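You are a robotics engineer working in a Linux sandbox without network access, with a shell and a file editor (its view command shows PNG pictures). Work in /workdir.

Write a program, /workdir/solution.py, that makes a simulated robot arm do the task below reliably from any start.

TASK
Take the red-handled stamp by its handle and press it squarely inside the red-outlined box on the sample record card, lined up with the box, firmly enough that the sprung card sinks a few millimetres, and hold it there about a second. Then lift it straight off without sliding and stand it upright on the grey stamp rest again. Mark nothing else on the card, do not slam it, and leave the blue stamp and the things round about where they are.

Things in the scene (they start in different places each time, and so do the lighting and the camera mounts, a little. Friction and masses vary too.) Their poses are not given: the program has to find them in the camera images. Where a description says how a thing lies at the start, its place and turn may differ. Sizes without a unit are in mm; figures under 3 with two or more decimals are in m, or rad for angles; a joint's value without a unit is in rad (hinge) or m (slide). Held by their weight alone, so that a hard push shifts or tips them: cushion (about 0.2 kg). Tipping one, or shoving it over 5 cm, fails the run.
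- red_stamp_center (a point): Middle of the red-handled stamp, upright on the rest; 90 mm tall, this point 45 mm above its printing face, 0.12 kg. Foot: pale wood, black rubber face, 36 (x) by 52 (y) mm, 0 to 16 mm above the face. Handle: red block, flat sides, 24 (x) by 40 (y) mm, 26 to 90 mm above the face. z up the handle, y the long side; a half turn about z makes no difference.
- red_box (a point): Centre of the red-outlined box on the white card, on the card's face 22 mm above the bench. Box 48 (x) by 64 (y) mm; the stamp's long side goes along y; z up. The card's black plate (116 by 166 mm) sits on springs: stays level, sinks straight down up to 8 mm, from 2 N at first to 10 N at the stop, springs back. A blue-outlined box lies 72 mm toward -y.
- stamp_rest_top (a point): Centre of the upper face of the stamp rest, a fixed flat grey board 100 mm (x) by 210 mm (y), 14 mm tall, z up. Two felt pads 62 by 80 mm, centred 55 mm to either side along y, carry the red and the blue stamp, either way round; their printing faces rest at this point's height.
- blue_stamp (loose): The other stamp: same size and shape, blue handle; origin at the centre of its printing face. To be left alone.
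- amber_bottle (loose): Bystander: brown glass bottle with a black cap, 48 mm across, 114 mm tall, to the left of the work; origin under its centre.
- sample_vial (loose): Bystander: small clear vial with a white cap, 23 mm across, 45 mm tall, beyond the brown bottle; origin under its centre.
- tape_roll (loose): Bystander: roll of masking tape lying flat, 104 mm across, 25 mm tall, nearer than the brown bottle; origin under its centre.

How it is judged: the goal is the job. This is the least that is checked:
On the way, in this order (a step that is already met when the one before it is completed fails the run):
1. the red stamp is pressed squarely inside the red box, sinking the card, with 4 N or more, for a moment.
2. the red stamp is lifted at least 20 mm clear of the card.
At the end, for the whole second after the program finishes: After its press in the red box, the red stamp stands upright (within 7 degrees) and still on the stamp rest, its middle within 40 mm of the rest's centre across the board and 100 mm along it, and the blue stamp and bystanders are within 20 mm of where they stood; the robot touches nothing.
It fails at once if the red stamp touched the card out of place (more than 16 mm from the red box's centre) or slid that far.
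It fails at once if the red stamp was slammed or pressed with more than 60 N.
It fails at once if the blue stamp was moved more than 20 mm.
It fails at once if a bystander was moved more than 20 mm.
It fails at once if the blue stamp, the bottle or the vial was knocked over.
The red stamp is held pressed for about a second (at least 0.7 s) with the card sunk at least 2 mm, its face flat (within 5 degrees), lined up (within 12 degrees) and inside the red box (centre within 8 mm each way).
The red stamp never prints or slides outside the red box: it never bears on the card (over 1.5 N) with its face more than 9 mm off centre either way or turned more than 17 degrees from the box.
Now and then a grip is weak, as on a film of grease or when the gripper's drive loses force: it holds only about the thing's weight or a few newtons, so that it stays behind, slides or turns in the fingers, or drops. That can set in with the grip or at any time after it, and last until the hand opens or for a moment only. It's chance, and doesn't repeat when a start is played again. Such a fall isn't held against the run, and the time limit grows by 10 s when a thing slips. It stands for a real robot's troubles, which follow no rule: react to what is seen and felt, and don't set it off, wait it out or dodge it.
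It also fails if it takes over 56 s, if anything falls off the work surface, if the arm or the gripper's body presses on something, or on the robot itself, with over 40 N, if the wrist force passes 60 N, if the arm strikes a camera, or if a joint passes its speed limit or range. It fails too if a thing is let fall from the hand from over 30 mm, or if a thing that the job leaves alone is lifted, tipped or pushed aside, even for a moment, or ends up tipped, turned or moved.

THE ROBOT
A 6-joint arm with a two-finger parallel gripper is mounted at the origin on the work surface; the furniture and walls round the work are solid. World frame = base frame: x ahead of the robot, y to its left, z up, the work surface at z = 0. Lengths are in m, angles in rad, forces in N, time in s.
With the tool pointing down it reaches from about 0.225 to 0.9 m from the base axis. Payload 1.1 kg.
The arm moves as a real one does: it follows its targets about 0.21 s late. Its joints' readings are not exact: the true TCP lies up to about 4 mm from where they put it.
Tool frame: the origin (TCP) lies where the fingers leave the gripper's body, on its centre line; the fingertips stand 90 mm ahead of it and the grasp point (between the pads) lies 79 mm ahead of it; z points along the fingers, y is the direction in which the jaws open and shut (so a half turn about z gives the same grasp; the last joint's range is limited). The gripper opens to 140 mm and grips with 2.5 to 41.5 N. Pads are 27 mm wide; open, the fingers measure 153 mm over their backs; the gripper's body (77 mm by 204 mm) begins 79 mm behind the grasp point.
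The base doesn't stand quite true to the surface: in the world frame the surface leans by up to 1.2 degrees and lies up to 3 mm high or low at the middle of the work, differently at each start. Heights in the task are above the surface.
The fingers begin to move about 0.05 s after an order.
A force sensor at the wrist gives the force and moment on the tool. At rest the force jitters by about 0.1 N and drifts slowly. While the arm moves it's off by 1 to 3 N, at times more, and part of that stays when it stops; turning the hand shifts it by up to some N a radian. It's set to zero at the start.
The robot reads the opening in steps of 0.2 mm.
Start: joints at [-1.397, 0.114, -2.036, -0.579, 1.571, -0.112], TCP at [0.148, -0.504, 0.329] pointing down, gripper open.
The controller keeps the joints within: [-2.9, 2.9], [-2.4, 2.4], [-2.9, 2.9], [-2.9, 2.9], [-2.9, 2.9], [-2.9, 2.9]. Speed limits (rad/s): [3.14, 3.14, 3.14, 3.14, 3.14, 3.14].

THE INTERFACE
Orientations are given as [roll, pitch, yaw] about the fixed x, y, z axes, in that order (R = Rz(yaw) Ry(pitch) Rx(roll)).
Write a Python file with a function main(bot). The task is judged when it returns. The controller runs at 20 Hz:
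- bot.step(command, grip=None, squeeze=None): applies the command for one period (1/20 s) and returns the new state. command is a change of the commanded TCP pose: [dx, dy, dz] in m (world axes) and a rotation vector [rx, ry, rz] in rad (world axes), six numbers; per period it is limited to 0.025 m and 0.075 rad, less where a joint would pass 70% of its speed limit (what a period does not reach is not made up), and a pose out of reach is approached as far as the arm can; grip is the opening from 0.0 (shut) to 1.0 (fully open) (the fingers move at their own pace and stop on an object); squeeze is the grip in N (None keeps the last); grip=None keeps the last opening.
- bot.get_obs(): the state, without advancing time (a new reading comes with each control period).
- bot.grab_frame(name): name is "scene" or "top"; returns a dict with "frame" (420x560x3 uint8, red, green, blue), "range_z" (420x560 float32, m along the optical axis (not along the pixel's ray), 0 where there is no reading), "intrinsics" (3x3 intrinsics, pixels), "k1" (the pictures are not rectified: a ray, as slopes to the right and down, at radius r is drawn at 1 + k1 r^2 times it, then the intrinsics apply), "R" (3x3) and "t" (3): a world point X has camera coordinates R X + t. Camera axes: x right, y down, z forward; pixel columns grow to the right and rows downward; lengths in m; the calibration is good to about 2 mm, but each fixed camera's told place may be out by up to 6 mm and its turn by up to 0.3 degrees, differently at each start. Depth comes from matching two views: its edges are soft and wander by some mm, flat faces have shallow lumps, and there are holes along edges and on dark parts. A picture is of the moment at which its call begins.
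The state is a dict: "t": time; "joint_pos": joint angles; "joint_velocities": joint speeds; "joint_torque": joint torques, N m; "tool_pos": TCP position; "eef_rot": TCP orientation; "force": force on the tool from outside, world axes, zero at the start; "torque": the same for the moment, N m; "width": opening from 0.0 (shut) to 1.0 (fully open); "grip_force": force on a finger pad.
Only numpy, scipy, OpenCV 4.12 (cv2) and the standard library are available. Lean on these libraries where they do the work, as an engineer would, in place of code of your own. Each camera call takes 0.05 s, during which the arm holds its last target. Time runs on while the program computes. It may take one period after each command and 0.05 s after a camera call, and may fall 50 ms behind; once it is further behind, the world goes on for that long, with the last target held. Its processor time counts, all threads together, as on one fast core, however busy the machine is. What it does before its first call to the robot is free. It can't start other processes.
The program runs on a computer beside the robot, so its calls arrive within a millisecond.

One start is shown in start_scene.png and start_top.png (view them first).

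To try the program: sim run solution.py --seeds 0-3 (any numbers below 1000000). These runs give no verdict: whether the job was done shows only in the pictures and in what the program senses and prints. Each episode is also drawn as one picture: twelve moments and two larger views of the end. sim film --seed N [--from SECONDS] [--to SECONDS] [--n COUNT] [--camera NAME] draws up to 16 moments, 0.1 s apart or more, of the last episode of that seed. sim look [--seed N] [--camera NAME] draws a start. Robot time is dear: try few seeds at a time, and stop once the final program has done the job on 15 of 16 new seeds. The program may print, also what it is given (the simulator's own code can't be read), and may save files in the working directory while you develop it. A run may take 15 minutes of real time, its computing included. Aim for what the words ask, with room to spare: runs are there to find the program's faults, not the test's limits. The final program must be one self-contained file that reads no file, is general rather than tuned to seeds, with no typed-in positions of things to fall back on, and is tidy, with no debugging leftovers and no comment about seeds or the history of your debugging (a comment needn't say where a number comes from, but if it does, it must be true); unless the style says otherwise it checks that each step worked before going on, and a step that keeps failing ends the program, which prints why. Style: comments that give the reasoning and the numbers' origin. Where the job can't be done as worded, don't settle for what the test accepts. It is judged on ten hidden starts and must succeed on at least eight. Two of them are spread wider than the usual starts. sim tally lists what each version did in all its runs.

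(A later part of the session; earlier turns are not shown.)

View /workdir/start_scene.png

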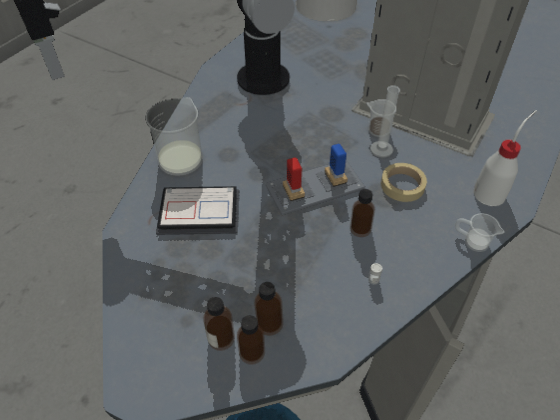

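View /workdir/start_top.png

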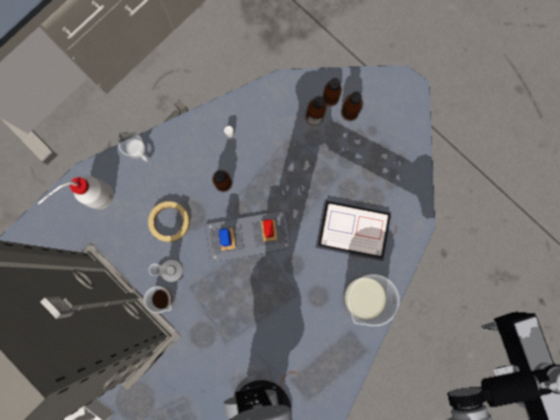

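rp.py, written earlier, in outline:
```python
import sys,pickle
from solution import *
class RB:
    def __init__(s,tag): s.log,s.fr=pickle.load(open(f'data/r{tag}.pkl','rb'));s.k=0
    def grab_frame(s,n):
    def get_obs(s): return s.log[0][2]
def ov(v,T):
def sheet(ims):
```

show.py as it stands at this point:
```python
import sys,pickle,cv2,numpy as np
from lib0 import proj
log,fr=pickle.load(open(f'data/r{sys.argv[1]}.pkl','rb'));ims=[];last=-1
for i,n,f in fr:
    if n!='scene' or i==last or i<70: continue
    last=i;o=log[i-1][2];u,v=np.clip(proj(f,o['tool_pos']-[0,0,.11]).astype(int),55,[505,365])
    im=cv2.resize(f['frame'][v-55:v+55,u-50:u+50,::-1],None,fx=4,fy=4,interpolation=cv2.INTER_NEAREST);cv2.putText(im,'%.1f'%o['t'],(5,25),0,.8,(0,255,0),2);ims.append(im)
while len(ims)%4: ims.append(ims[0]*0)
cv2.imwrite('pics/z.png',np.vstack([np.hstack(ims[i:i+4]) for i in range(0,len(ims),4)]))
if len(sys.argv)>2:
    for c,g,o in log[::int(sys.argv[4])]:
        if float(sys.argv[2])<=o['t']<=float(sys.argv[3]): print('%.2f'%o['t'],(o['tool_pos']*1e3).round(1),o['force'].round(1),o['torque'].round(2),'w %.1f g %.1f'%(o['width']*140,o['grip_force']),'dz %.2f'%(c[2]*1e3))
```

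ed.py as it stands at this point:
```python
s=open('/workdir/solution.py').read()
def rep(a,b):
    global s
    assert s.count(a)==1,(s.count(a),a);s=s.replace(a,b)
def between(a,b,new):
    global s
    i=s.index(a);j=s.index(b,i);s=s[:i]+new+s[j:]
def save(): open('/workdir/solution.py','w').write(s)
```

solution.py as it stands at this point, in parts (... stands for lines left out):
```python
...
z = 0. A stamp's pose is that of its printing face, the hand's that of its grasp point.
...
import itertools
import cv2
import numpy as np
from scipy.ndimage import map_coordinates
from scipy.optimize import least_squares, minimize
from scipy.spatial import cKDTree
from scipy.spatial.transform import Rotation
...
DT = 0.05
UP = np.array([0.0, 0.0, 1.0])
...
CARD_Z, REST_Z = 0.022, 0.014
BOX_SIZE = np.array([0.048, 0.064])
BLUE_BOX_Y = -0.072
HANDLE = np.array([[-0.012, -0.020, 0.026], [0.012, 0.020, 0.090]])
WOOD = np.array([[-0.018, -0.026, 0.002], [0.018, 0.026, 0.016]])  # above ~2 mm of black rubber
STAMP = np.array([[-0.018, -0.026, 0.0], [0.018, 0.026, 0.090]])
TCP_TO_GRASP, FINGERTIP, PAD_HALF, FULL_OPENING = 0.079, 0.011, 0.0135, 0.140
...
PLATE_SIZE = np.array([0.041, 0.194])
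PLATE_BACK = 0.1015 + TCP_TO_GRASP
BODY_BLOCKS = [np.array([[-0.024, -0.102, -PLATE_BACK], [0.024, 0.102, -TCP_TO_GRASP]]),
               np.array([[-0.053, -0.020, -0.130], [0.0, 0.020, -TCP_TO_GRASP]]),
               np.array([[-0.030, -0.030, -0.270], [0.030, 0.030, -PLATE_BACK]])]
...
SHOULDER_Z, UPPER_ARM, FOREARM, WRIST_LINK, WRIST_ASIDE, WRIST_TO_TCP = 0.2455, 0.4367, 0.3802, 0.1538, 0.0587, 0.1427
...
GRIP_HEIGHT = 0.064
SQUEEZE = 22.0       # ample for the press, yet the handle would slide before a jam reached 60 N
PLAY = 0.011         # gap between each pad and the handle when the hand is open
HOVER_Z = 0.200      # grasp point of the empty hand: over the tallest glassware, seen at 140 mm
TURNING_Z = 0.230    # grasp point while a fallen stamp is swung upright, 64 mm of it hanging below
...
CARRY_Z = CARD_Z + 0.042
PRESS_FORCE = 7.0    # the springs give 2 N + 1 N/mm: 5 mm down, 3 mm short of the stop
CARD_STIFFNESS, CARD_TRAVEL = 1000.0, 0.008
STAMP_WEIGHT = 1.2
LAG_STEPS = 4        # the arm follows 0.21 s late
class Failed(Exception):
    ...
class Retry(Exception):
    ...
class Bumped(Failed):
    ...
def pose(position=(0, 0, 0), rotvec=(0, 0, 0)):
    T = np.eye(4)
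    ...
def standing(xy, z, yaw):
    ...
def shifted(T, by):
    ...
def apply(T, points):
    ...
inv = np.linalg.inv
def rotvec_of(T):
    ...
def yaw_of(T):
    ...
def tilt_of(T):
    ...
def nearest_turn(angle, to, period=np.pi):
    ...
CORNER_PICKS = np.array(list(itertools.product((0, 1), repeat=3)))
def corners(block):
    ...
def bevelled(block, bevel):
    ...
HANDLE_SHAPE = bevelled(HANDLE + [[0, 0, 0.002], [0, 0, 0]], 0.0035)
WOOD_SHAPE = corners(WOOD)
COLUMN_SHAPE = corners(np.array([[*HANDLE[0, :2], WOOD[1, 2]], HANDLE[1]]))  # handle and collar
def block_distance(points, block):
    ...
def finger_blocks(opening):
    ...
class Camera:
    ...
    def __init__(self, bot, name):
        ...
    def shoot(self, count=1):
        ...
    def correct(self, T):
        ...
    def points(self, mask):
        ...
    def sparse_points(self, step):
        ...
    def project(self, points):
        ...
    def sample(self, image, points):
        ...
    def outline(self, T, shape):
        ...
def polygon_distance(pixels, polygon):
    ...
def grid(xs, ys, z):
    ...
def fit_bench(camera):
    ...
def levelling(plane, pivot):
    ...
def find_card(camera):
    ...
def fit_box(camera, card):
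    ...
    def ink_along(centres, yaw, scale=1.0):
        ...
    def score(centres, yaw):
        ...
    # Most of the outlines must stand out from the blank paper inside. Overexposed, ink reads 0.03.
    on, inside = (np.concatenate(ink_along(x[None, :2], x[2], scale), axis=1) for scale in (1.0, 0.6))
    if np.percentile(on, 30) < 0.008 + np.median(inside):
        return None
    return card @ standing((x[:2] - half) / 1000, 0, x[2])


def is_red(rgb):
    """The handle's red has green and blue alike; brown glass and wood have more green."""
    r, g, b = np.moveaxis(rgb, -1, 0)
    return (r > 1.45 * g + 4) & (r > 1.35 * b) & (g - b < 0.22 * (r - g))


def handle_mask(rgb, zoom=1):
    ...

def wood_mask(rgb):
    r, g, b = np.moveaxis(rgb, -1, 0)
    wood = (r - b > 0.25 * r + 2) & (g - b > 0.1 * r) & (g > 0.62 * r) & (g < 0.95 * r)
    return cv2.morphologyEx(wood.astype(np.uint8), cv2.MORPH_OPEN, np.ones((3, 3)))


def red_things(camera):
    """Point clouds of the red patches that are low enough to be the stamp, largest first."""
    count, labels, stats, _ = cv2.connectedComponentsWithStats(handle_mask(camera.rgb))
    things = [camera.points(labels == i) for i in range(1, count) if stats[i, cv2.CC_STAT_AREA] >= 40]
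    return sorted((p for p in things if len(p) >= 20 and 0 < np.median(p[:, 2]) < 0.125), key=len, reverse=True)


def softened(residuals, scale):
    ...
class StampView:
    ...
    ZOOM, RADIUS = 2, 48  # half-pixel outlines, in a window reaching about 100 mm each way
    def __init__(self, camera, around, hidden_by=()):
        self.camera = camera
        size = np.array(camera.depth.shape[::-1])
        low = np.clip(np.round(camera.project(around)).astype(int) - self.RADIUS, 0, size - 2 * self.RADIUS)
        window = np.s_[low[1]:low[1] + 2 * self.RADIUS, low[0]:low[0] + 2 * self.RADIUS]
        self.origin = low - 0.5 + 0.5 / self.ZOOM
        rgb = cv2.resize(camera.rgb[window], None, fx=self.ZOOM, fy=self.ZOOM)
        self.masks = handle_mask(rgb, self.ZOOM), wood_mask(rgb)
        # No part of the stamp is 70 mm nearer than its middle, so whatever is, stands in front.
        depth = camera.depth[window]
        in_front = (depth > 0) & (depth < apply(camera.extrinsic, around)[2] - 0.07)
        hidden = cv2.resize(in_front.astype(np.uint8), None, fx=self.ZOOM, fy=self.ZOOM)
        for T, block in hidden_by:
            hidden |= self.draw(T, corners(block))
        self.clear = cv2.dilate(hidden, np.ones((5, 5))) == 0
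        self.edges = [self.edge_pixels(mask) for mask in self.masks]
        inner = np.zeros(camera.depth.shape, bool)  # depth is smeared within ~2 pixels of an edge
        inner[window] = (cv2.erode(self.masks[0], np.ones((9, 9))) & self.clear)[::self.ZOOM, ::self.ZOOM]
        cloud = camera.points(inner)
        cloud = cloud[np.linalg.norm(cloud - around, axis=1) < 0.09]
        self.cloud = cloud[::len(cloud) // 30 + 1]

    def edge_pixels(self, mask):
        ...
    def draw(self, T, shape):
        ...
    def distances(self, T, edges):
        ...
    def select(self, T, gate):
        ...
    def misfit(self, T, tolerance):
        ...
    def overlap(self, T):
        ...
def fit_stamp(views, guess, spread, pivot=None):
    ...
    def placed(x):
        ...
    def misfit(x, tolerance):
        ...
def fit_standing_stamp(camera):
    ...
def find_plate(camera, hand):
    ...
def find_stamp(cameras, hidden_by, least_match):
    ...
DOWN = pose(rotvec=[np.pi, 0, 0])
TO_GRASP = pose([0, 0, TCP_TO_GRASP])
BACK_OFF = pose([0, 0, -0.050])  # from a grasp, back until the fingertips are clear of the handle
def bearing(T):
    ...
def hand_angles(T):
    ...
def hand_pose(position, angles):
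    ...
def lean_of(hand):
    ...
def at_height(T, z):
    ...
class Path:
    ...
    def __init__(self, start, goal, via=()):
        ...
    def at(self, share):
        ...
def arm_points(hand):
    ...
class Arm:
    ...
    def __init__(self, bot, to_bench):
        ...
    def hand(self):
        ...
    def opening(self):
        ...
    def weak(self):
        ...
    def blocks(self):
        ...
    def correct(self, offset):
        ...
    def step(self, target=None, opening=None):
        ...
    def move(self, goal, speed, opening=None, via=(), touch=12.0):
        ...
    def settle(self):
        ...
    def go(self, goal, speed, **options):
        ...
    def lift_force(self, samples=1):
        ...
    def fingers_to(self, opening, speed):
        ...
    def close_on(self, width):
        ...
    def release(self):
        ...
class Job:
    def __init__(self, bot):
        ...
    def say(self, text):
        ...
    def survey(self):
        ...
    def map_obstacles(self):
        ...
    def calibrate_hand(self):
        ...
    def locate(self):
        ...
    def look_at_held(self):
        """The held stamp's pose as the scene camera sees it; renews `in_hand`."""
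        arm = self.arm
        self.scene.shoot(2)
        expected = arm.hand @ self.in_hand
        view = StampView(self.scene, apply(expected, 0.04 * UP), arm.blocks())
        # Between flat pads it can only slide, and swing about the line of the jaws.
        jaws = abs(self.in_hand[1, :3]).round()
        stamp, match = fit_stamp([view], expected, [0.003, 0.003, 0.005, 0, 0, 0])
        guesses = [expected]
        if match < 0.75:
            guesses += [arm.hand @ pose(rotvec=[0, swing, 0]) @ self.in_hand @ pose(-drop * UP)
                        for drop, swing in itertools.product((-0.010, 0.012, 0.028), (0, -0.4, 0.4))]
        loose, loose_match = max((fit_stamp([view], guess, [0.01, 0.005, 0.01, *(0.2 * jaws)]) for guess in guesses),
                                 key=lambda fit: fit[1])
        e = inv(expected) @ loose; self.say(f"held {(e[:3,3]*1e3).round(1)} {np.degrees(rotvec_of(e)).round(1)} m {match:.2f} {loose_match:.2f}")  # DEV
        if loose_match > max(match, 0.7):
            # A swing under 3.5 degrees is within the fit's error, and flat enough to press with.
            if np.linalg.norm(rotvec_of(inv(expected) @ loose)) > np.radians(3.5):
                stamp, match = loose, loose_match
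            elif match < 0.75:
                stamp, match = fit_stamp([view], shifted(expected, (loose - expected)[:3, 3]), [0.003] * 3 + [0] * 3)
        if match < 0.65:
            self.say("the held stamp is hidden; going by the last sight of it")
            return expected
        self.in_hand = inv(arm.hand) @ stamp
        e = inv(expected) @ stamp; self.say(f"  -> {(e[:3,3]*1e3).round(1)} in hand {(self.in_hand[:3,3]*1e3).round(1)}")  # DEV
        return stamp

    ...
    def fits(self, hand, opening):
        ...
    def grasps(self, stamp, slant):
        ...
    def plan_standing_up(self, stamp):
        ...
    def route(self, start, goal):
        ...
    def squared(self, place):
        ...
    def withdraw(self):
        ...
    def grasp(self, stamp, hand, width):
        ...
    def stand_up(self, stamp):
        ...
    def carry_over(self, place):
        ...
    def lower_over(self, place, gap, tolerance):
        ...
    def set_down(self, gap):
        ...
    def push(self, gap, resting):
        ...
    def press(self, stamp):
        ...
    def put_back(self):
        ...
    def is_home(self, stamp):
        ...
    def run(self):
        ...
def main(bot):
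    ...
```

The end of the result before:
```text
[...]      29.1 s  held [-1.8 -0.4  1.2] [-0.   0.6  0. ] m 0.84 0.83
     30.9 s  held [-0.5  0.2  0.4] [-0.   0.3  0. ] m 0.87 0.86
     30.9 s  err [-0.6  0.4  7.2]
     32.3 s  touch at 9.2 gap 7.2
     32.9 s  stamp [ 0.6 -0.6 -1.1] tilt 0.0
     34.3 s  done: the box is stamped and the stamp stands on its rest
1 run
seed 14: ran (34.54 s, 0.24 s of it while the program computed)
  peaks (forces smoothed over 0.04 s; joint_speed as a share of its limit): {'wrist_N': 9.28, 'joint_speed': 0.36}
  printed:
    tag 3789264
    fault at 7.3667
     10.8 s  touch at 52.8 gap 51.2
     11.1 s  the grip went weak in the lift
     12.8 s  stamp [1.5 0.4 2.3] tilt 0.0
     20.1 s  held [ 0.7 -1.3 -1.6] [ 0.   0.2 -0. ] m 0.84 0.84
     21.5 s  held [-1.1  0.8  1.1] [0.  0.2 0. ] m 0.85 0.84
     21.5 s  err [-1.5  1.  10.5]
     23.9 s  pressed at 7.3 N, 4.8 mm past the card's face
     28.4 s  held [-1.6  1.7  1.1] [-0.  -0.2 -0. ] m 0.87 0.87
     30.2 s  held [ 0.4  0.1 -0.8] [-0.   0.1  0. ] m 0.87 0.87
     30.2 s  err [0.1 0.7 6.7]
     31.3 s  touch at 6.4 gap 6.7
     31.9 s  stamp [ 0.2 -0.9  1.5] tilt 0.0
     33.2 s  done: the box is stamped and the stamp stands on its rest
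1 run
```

```bash
cd /workdir; cat > rp3.py <<'E'
from rp import *
b,j=setup(sys.argv[1]);ims=[]
print(j.home[:3,3]*1e3,j.box[:3,3]*1e3)
while b.k<len(b.fr):
    c=j.top if b.fr[b.k][1]=='top' else j.scene
    j.arm.state=b.log[b.fr[b.k][0]-1][2];c.shoot(2);held=j.arm.state['grip_force']>1
    ex=j.arm.hand@pose([0,0,GRIP_HEIGHT])@DOWN if held else standing(j.home[:2,3],REST_Z,yaw_of(j.home)+(np.pi/2 if j.arm.state['t']>20 else 0))
    v=StampView(c,apply(ex,.04*UP),j.arm.blocks());T,m=fit_stamp([v],ex,[.003]*3+[0,0,0 if held else .2]);im=ov(v,T);cv2.putText(im,'%.1f %.2f'%(j.arm.state['t'],m),(5,25),0,.8,(0,255,0),2);ims.append(im)
    print(j.arm.state['t'],m,[(len(p),np.median(p,0)*1e3) for p in red_things(c)])
sheet(ims[:12])
E
python3 rp3.py 4479156; python3 show.py 4479156 7.3 8.2 2; python3 show.py 4336758 7 9.2 2; python3 rp3.py 4479156 >/dev/null
```

View /workdir/pics/z.png

```text
[412.1 -79.   14. ] [ 627.7 -314.9   22. ]
8.225 0.35974842767295595 [(50, array([406.1, -88.7,  94.9]))]
9.7333 0.5562605752961083 [(258, array([424.6, -80.6,  91.7]))]
11.5833 0.7661042944785276 [(146, array([413.7, -78.7,  96.3]))]
11.5833 0.5348237317282889 [(229, array([423.4, -79.6,  94.1]))]
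21.975 0.8632895941409826 []
23.525 0.8531928900592495 [(614, array([ 638.7, -315.8,  105. ]))]
31.175 0.7385518590998043 []
33.2667 0.7595496582227583 [(484, array([424.4, -81.3,  89.9]))]
34.8167 0.6011842563566702 [(357, array([429.7, -80.9,  90.3]))]
36.3333 0.5136363636363637 [(286, array([433.5, -80.1,  92.3]))]
38.025 0.7749437359339835 [(158, array([422.8, -80. ,  96.9]))]
38.025 0.498780912574016 [(267, array([431.9, -81.4,  95.1]))]
40.3333 0.7720478325859492 [(156, array([422.8, -81. ,  96.5]))]
40.3333 0.4889975550122249 [(249, array([431.5, -79.5,  95.1]))]
7.33 [412.  -81.7 156.1] [-0.1  0.   0.2] [-0. -0.  0.] w 57.3 g 0.0 dz 0.00
7.42 [412.  -81.7 155.9] [-0.   0.   0.4] [ 0.01 -0.    0.01] w 51.4 g 0.0 dz 0.00
7.53 [411.9 -81.7 155.8] [-0.1  0.1  0.2] [-0.01  0.01  0.01] w 45.0 g 0.0 dz 0.00
7.62 [411.8 -81.7 155.8] [0.3 0.1 0.1] [-0.03 -0.1   0.  ] w 40.3 g 22.0 dz 0.00
7.72 [411.9 -81.7 155.7] [-0.2  0.2  0.5] [ 0.01 -0.03  0.  ] w 40.3 g 22.0 dz 0.00
7.83 [411.8 -81.7 155.7] [-0.4  0.3  0.8] [0.03 0.13 0.01] w 40.1 g 7.4 dz 0.00
7.92 [411.8 -81.7 155.7] [-0.4  0.2  0.8] [0.03 0.11 0.01] w 40.1 g 5.7 dz 0.00
8.03 [411.8 -81.7 155.7] [-0.1  0.   0.1] [-0.01  0.01 -0.01] w 47.9 g 0.0 dz 0.00
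8.12 [411.8 -81.7 155.7] [-0.2  0.2  0.2] [-0.02  0.02  0.  ] w 58.6 g 0.0 dz 0.00
7.06 [ 535.2 -341.9  156.7] [ 0.8 -0.5 -0. ] [ 0.02 -0.01  0.  ] w 62.1 g 0.0 dz 0.00
7.16 [ 535.3 -341.9  154.8] [ 0.3  0.6 -0.1] [-0.01 -0.01 -0.01] w 62.1 g 0.0 dz 0.00
7.26 [ 535.4 -342.   154.4] [0.3 0.4 0.2] [-0.    0.01 -0.  ] w 62.1 g 0.0 dz 0.00
7.36 [ 535.4 -342.1  154.2] [0.3 0.1 0.2] [ 0.   -0.01 -0.  ] w 62.1 g 0.0 dz 0.00
7.46 [ 535.4 -342.   154. ] [0.3 0.3 0.3] [ 0.01 -0.01 -0.01] w 57.3 g 0.0 dz 0.00
7.56 [ 535.4 -342.   153.9] [0.2 0.2 0.1] [-0.01 -0.   -0.01] w 51.4 g 0.0 dz 0.00
7.66 [ 535.3 -342.   153.7] [0.4 0.2 0.2] [-0.01  0.01  0.  ] w 45.0 g 0.0 dz 0.00
7.76 [ 535.2 -342.   153.7] [0.7 0.3 0.1] [-0.02 -0.08 -0.01] w 40.1 g 21.9 dz 0.00
7.86 [ 535.2 -342.1  153.6] [0.3 0.6 0.3] [ 0.07 -0.03 -0.01] w 40.1 g 21.9 dz 0.00
7.96 [ 535.2 -342.1  153.6] [0.4 0.5 0.5] [ 0.03 -0.   -0.02] w 40.1 g 21.9 dz 0.00
8.06 [ 535.2 -342.1  153.6] [0.4 0.4 0.3] [ 0.02 -0.02  0.01] w 40.1 g 21.9 dz 0.49
8.16 [ 535.2 -342.1  153.6] [0.4 0.5 0.3] [ 0.05 -0.02 -0.03] w 40.1 g 21.9 dz 2.33
8.26 [ 534.9 -341.8  154. ] [ 0.4  0.6 -1.3] [ 0.01 -0.01  0.01] w 40.1 g 21.9 dz 3.83
8.36 [ 534.3 -341.4  157.4] [-0.3  1.3 -1.8] [0.   0.02 0.  ] w 40.1 g 21.9 dz 4.74
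8.46 [ 534.6 -341.6  164.9] [ 0.8  0.9 -1.2] [-0.03  0.01 -0.  ] w 40.1 g 21.9 dz 4.93
8.56 [ 535.2 -342.   174.5] [ 0.5  1.3 -1.8] [-0.03 -0.01 -0.02] w 40.1 g 21.9 dz 4.37
8.66 [ 535.5 -342.3  184.2] [ 1.4  0.8 -0.2] [ 0.01  0.01 -0.02] w 40.1 g 21.9 dz 3.14
8.76 [ 535.8 -342.4  192.7] [0.1 0.3 0.2] [ 0.01  0.01 -0.  ] w 40.1 g 6.7 dz 1.44
8.86 [ 535.9 -342.5  199.1] [0.1 0.2 0.1] [0.02 0.01 0.  ] w 39.9 g 6.3 dz 0.00
8.96 [ 536.  -342.6  202.5] [-0.6  0.2 -0.2] [ 0.01 -0.01  0.  ] w 6.6 g 0.0 dz 0.00
9.06 [ 535.8 -342.5  203.4] [0.6 0.4 0.1] [-0.01  0.01 -0.01] w 20.1 g 0.0 dz 0.00
9.16 [ 535.7 -342.4  203.5] [ 0.4  0.3 -0.1] [-0.    0.02 -0.01] w 36.4 g 0.0 dz 0.00
```

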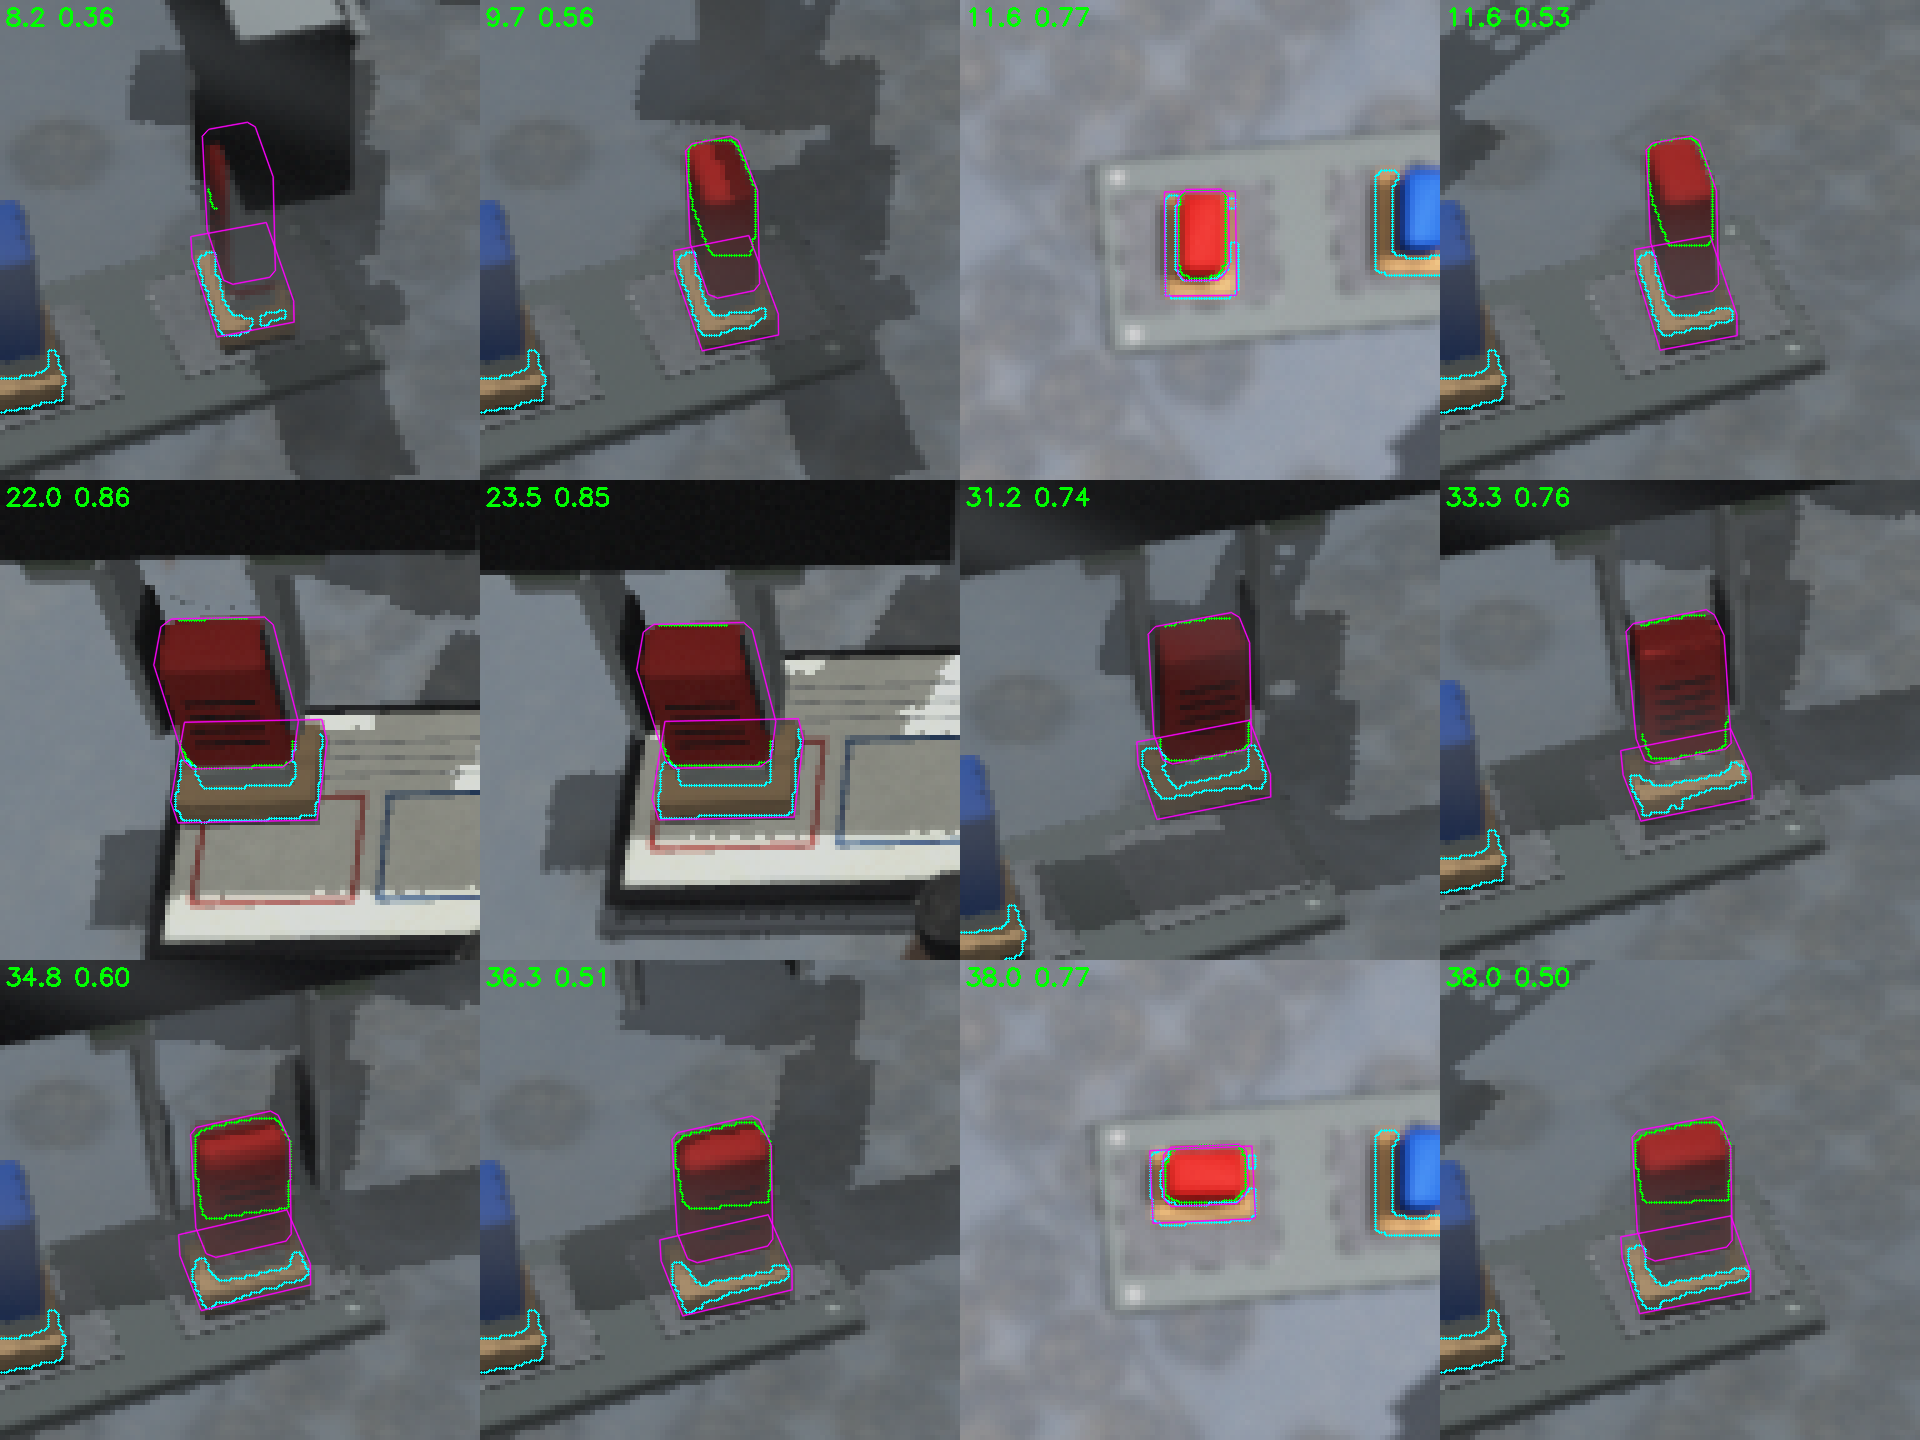

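```bash
cd /workdir; python3 - <<'E'
from rp import *
b=RB('4479156');f=[f for i,n,f in b.fr if n=='scene'][-1];b2,j=setup('4479156');u,v=j.scene.project(j.home[:3,3]+[.01,0,.04]).round().astype(int)
print(f['frame'][v-20:v+24,u].tolist())
ims=[]
import glob
for t in ['4479156','1836232','4776640','4336758']:
    b=RB(t);ims.append([f for i,n,f in b.fr if n=='scene'][0]['frame'][60:360,80:480,::-1])
cv2.imwrite('pics/h.png',cv2.resize(np.vstack([np.hstack(ims[:2]),np.hstack(ims[2:])]),None,fx=2.2,fy=2.2,interpolation=cv2.INTER_NEAREST))
E
```

View /workdir/pics/h.png

```text
[[97, 103, 106], [140, 54, 53], [151, 40, 37], [152, 41, 39], [153, 41, 40], [155, 45, 43], [153, 44, 42], [142, 43, 41], [117, 38, 37], [82, 35, 37], [72, 36, 37], [72, 38, 40], [72, 39, 41], [72, 42, 43], [56, 43, 45], [57, 45, 47], [72, 48, 49], [58, 50, 52], [72, 49, 52], [71, 51, 53], [61, 52, 54], [74, 55, 56], [62, 54, 57], [70, 55, 56], [76, 55, 57], [76, 55, 56], [75, 55, 56], [77, 62, 64], [77, 79, 80], [76, 80, 80], [73, 77, 77], [92, 83, 73], [151, 129, 99], [147, 124, 96], [88, 76, 65], [77, 69, 59], [74, 66, 57], [48, 46, 45], [60, 63, 64], [100, 105, 108], [81, 86, 88], [90, 97, 97], [91, 99, 100], [91, 98, 99]]
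```

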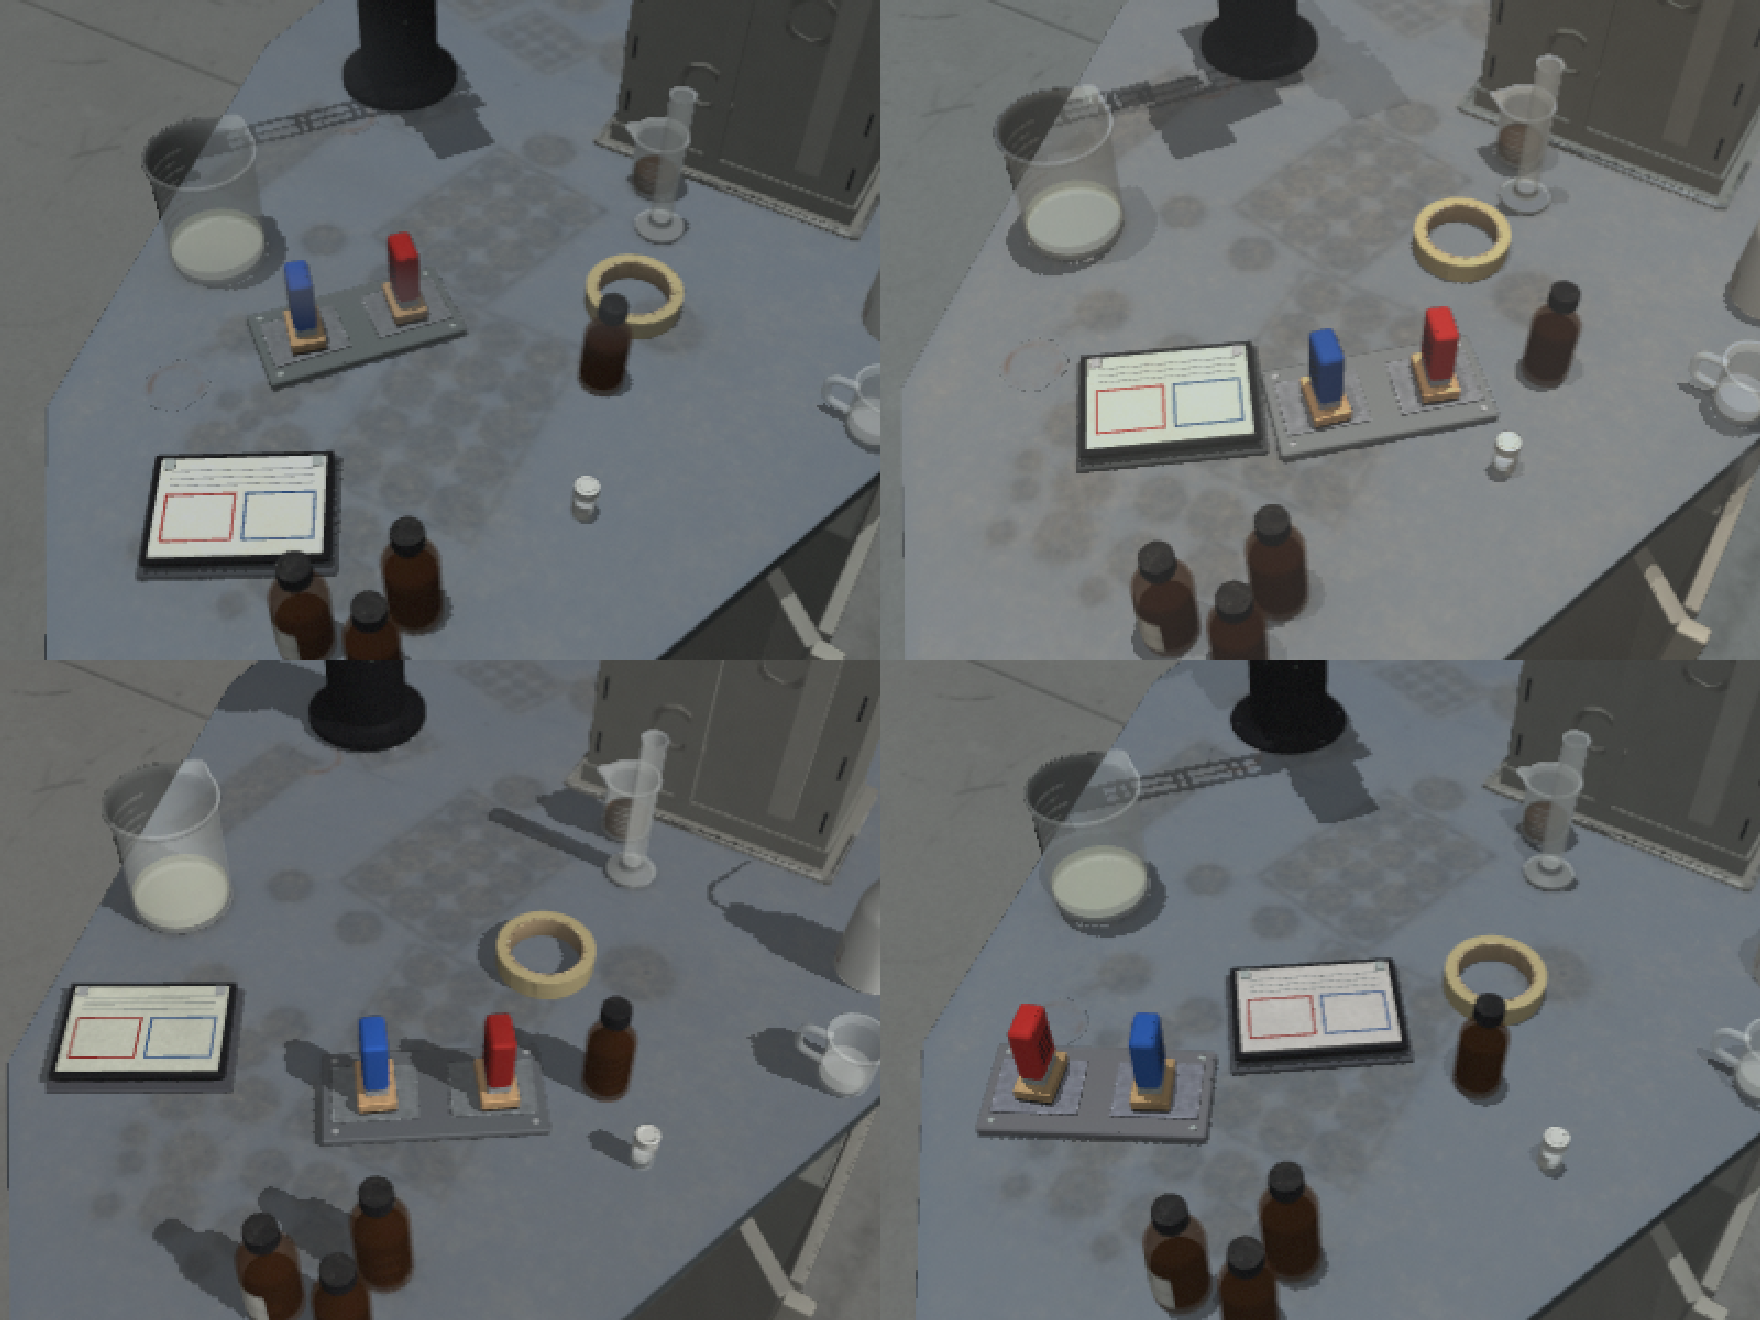

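```bash
cd /workdir; python3 - <<'E'
from ed import *
between("def is_red(","def red_things(",'''def handle_mask(rgb, zoom=1, at_stamp=False):
    """Solid patches of the handle's red, in a picture enlarged by `zoom`.

    A sheen can wash out the stamp's dark sides, so less colour will do for dark pixels whose
    depth is `at_stamp`.
    """
    r, g, b = np.moveaxis(rgb, -1, 0)
    clear = (r > 1.45 * g + 4) & (r > 1.35 * b)
    washed = at_stamp & (g < 85) & (r > 1.1 * np.maximum(g, b) + 6)
    red = ((clear | washed) & (g - b < 0.22 * (r - g))).astype(np.uint8)  # brown has more green than blue
    # The black ribs on the handle's broad faces count as handle; white paper between red does not.
    red |= cv2.morphologyEx(red, cv2.MORPH_CLOSE, np.ones((4 * zoom + 1,) * 2)) & (g < 75)
    # Opening removes the box's thin red line. The handle is convex, so any notch left is filled.
    red = cv2.morphologyEx(red, cv2.MORPH_OPEN, np.ones((2 * zoom + 1,) * 2))
    for contour in cv2.findContours(red, cv2.RETR_EXTERNAL, cv2.CHAIN_APPROX_SIMPLE)[0]:
        cv2.fillConvexPoly(red, cv2.convexHull(contour), 1)
    return red


def wood_mask(rgb, at_stamp):
    r, g, b = np.moveaxis(rgb, -1, 0)
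    clear = (r - b > 0.25 * r + 2) & (g - b > 0.1 * r)
    washed = at_stamp & (r < 115) & (r - b > 0.12 * r + 4) & (g - b > 0.07 * r)
    wood = (clear | washed) & (g > 0.62 * r) & (g < 0.95 * r)
    return cv2.morphologyEx(wood.astype(np.uint8), cv2.MORPH_OPEN, np.ones((3, 3)))


''')
between("        self.masks = handle_mask","        for T, block in hidden_by",'''        # No part of the stamp is 70 mm nearer or further than its middle.
        depth = cv2.resize(camera.depth[window], None, fx=self.ZOOM, fy=self.ZOOM, interpolation=cv2.INTER_NEAREST)
        beyond = np.where(depth > 0, depth - apply(camera.extrinsic, around)[2], 0)
        self.masks = handle_mask(rgb, self.ZOOM, abs(beyond) < 0.07), wood_mask(rgb, abs(beyond) < 0.07)
        hidden = (beyond < -0.07).astype(np.uint8)
''')
between("        if loose_match > max(match, 0.7):","        if match < 0.65:",'''        # A swing under 3.5 degrees is within the fit's error, and flat enough to press with. A larger
        # one must fit as a clean view does (0.83 to 0.9) or far better than none, as poor outlines feign it.
        if np.linalg.norm(rotvec_of(inv(expected) @ loose)) > np.radians(3.5) and (
                loose_match > max(match + 0.02, 0.82) or loose_match > max(match + 0.12, 0.7)):
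            stamp, match = loose, loose_match
        elif match < 0.75:
            slid = shifted(expected, (loose - expected)[:3, 3])
            stamp, match = max((stamp, match), fit_stamp([view], slid, [0.003] * 3 + [0] * 3), key=lambda fit: fit[1])
''')
save()
E
python3 rp3.py 4479156 | cut -c1-30;cp pics/z.png pics/h.png; python3 rp.py 4479156 1836232 4776640 1892078 4336758 7124591 2>/dev/null; python3 t1.py | grep -v top | cut -c1-130
```

View /workdir/pics/h.png

```text
[412.3 -78.8  14. ] [ 627.7 -3
8.225 0.6188925081433225 [(50,
9.7333 0.8308457711442786 [(25
11.5833 0.7689946277820414 [(1
11.5833 0.8045548654244307 [(2
21.975 0.8832182527769439 []
23.525 0.8826002587322122 [(61
31.175 0.8556149732620321 []
33.2667 0.856755710414247 [(48
34.8167 0.8857240905971173 [(3
36.3333 0.8641432916525853 [(2
38.025 0.7726931732933233 [(15
38.025 0.853641933287951 [(267
40.3333 0.7726252804786836 [(1
40.3333 0.860789652825051 [(24
22.0 [ 1.8 -0.5  3.1] [-0.  -0.8  0. ] 0.87 | 22.0 [ 1.  -0.7  2.8] [-0.  0.  0.] 0.88 | 30 0.0002
23.5 [ 2.  -0.3  3.2] [-0.  -0.7  0. ] 0.87 | 23.5 [ 1.3 -0.4  2.9] [ 0. -0.  0.] 0.88 | 29 -0.0
31.2 [0.2 0.2 2.2] [0.  0.1 0. ] 0.86 | 31.2 [ 0.2 -0.   2.1] [0. 0. 0.] 0.86 | 29 0.0002
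33.3 [ 1.6 -0.4  1.8] [-0.  -0.7 -0. ] 0.85 | 33.3 [ 0.8 -0.3  1.5] [-0. -0.  0.] 0.86 | 29 0.0006
14.0 [ 2.   0.9 -0.5] [ 0.  -1.1  0. ] 0.86 | 14.0 [ 0.9  0.8 -0.8] [-0.  0.  0.] 0.87 | 29 -0.0002
15.4 [ 0.4 -0.2 -0.6] [ 0.   0.6 -0. ] 0.91 | 15.4 [ 1.  -0.  -0.5] [ 0.  0. -0.] 0.9 | 29 -0.0001
23.2 [-0.   0.5 -2.9] [-0.  -0.8 -0. ] 0.77 | 23.2 [-0.7  0.6 -3. ] [ 0. -0.  0.] 0.78 | 29 -0.0003
24.9 [ 1.1  0.5 -0.8] [-0.  -0.3  0. ] 0.86 | 24.9 [ 0.8  0.4 -0.8] [-0. -0.  0.] 0.87 | 30 -0.0003
21.2 [ 0.5 -1.2  0.5] [-0.  -0.2  0. ] 0.87 | 21.2 [ 0.3 -1.1  0.5] [-0.  0.  0.] 0.87 | 29 0.0001
22.7 [ 1.6 -1.3  0.8] [ 0.  -1.7  0. ] 0.86 | 22.7 [-0.  -1.6  0.2] [-0. -0.  0.] 0.86 | 29 0.0
31.0 [-1.7 -0.5  0.5] [-0.   1.1 -0. ] 0.86 | 31.0 [-0.7 -0.7  0.8] [ 0. -0. -0.] 0.84 | 30 0.0002
32.7 [ 1.4 -1.1  1.7] [ 0.  -1.8  0. ] 0.85 | 32.7 [-0.6 -1.2  1.3] [-0.  0.  0.] 0.89 | 28 -0.0001
13.1 [ 1.  -1.4 -4.5] [0.  2.3 0. ] 0.9 | 13.1 [ 3.6 -0.1 -4.3] [0. 0. 0.] 0.88 | 29 0.0002
14.4 [ 0.8 -1.2 -4.5] [0.  2.9 0. ] 0.91 | 14.4 [ 3.9  0.  -4.1] [ 0. -0.  0.] 0.89 | 28 0.0001
21.6 [ 1.1 -0.  -5.1] [0.  0.5 0. ] 0.9 | 21.6 [ 1.8 -0.  -4.8] [0. 0. 0.] 0.89 | 30 0.0001
23.3 [ 0.5 -0.4 -6.1] [-0.   0.8  0. ] 0.9 | 23.3 [ 1.5 -0.3 -5.7] [-0.  0.  0.] 0.88 | 30 -0.0002
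21.1 [ 0.   0.1 -6.8] [ 0.  -0.3 -0. ] 0.9 | 21.1 [-0.1  0.1 -6.5] [-0.  0. -0.] 0.91 | 29 0.0002
22.4 [-1.  -0.8 -6.6] [-0.  1. -0.] 0.91 | 22.4 [ 0.2 -0.4 -6.3] [-0.  0. -0.] 0.92 | 29 0.0002
29.1 [-0.3 -1.8 -5.4] [-0.   0.9  0. ] 0.9 | 29.1 [ 0.7 -1.4 -4.7] [ 0. -0.  0.] 0.89 | 29 -0.0001
30.9 [-0.9 -0.4 -5.6] [-0.  2.  0.] 0.89 | 30.9 [ 1.2 -0.6 -5. ] [0. 0. 0.] 0.88 | 29 0.0001
10.8 [-1.8 -0.9 -2.6] [0. 1. 0.] 0.89 | 10.8 [-0.8 -0.4 -2.3] [-0. -0. -0.] 0.88 | 29 -0.0
13.3 [1.8 2.4 4.9] [-0.  -1.7 -0. ] 0.83 | 13.3 [0.1 1.  0.1] [-0. -0. -0.] 0.85 | 29 -0.0001
14.7 [-1.3  0.5 -1.5] [-0.   0.2  0. ] 0.85 | 14.7 [-1.   0.6 -1.3] [-0. -0. -0.] 0.85 | 29 -0.0001
16.4 [-0.4  0.9  0.1] [-0.  -0.3 -0. ] 0.83 | 16.4 [-0.6  0.7 -0.4] [-0.  0. -0.] 0.84 | 24 -0.0001
17.7 [-0.3  0.7 -0.2] [0.  0.1 0. ] 0.86 | 17.7 [-0.2  0.7 -0.2] [0. 0. 0.] 0.86 | 30 0.0001
21.9 [ 2.7 -0.3  3.6] [-0.  -0.6  0. ] 0.88 | 21.9 [ 2.  -0.5  3.3] [-0. -0. -0.] 0.89 | 29 0.0002
24.2 [ 0.6 -1.3 -5.2] [-0.   1.8 -0. ] 0.77 | 24.2 [ 2.3 -0.3  0.7] [-0.  0.  0.] 0.83 | 13 -0.0001
    scene [ 461.6 -333.2  170.8  -11.   303.   103.6] 6dof [ 0.1  0.5 -1. ] [ 1.2 -0.5 -1. ] 0.88 [ 21. -42.   0.]
0 [-7.9  7.4  0.   1.7  0.9 -2. ] 0.06 0.02 0.23
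    scene [ 582.1 -358.9  166.   -98.4  228.   107. ] 6dof [-1.5  0.3 -1.8] [-0.9  2.  -2.9] 0.82 [  3. -35.   0.]
1 [ 8.5 -3.2  0.   3.1 -3.1 -3.9] 0.08 0.03 0.32
    scene [ 492.4 -328.6  168.2  141.1  332.3   75.3] 6dof [ 0.3 -0.6 -0.2] [-0.8 -0.4 -0.4] 0.84 [  7. -32.   0.]
2 [ 4.1 -4.9 -0.   5.4  1.8  3.4] 0.07 0.02 0.25
    scene [ 560.4  -78.1    2.   -41.8 -246.    78.7] 6dof [ 0.5 -0.2 -0.7] [-0.5 -0.4  0.2] 0.87 [ 10. -31.   0.]
3 [ 2.1 -3.9  0.   2.4 -1.2 -1.4] 0.09 0.03 0.28
    scene [ 501.4 -160.2  177.3  143.8 -115.4   92.3] 6dof [ 0.6  0.4 -0.8] [ 0.4 -0.4  0.2] 0.86 [ 12.6 -39.    0. ]
4 [-0.7  2.9 -0.5  2.3 -0.6 -1.7] 0.07 0.03 0.34
    scene [ 542.6 -309.8  167.7   -4.8  294.6   79.5] 6dof [ 0.1 -0.6 -0.9] [-1.3  0.2  0.1] 0.82 [ 15. -39.   0.]
5 [-2.3  3.6  0.   5.9  0.6  0.1] 0.08 0.03 0.29
    scene [ 586.8 -346.8  176.4  -16.4  312.7   77.2] 6dof [ 0.4  1.3 -1.1] [ 1.  -0.2 -0.3] 0.82 [ 14. -33.   0.]
6 [-2.2 -2.9 -0.   1.5  2.8 -1.7] 0.07 0.03 0.32
    scene [ 456.5  -26.7  171.9    7.1 -229.7   95.9] 6dof [ 0.3 -0.8 -0.6] [-1.3 -0.  -0.4] 0.82 [  5. -33.   0.]
7 [ 6.5 -4.  -0.   3.7  0.3 -2.4] 0.08 0.03 0.33
    scene [ 634.5 -214.9    7.8 -200.9   57.3   94.5] 6dof [ 0.3 -1.5 -0.1] [-1.5  0.1 -0. ] 0.8 [  4. -33.   0.]
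8 [ 8.3 -1.9 -0.   0.8  0.3 -0.4] 0.09 0.03 0.36
    scene [ 551.1 -240.6  172.9   31.8  286.6   84.4] 6dof [-0.5 -0.8 -0.2] [-0.9  0.1  0.7] 0.84 [ 19. -33.   0.]
9 [-7.3 -2.1  0.   2.4  0.9  2.8] 0.08 0.03 0.34
```

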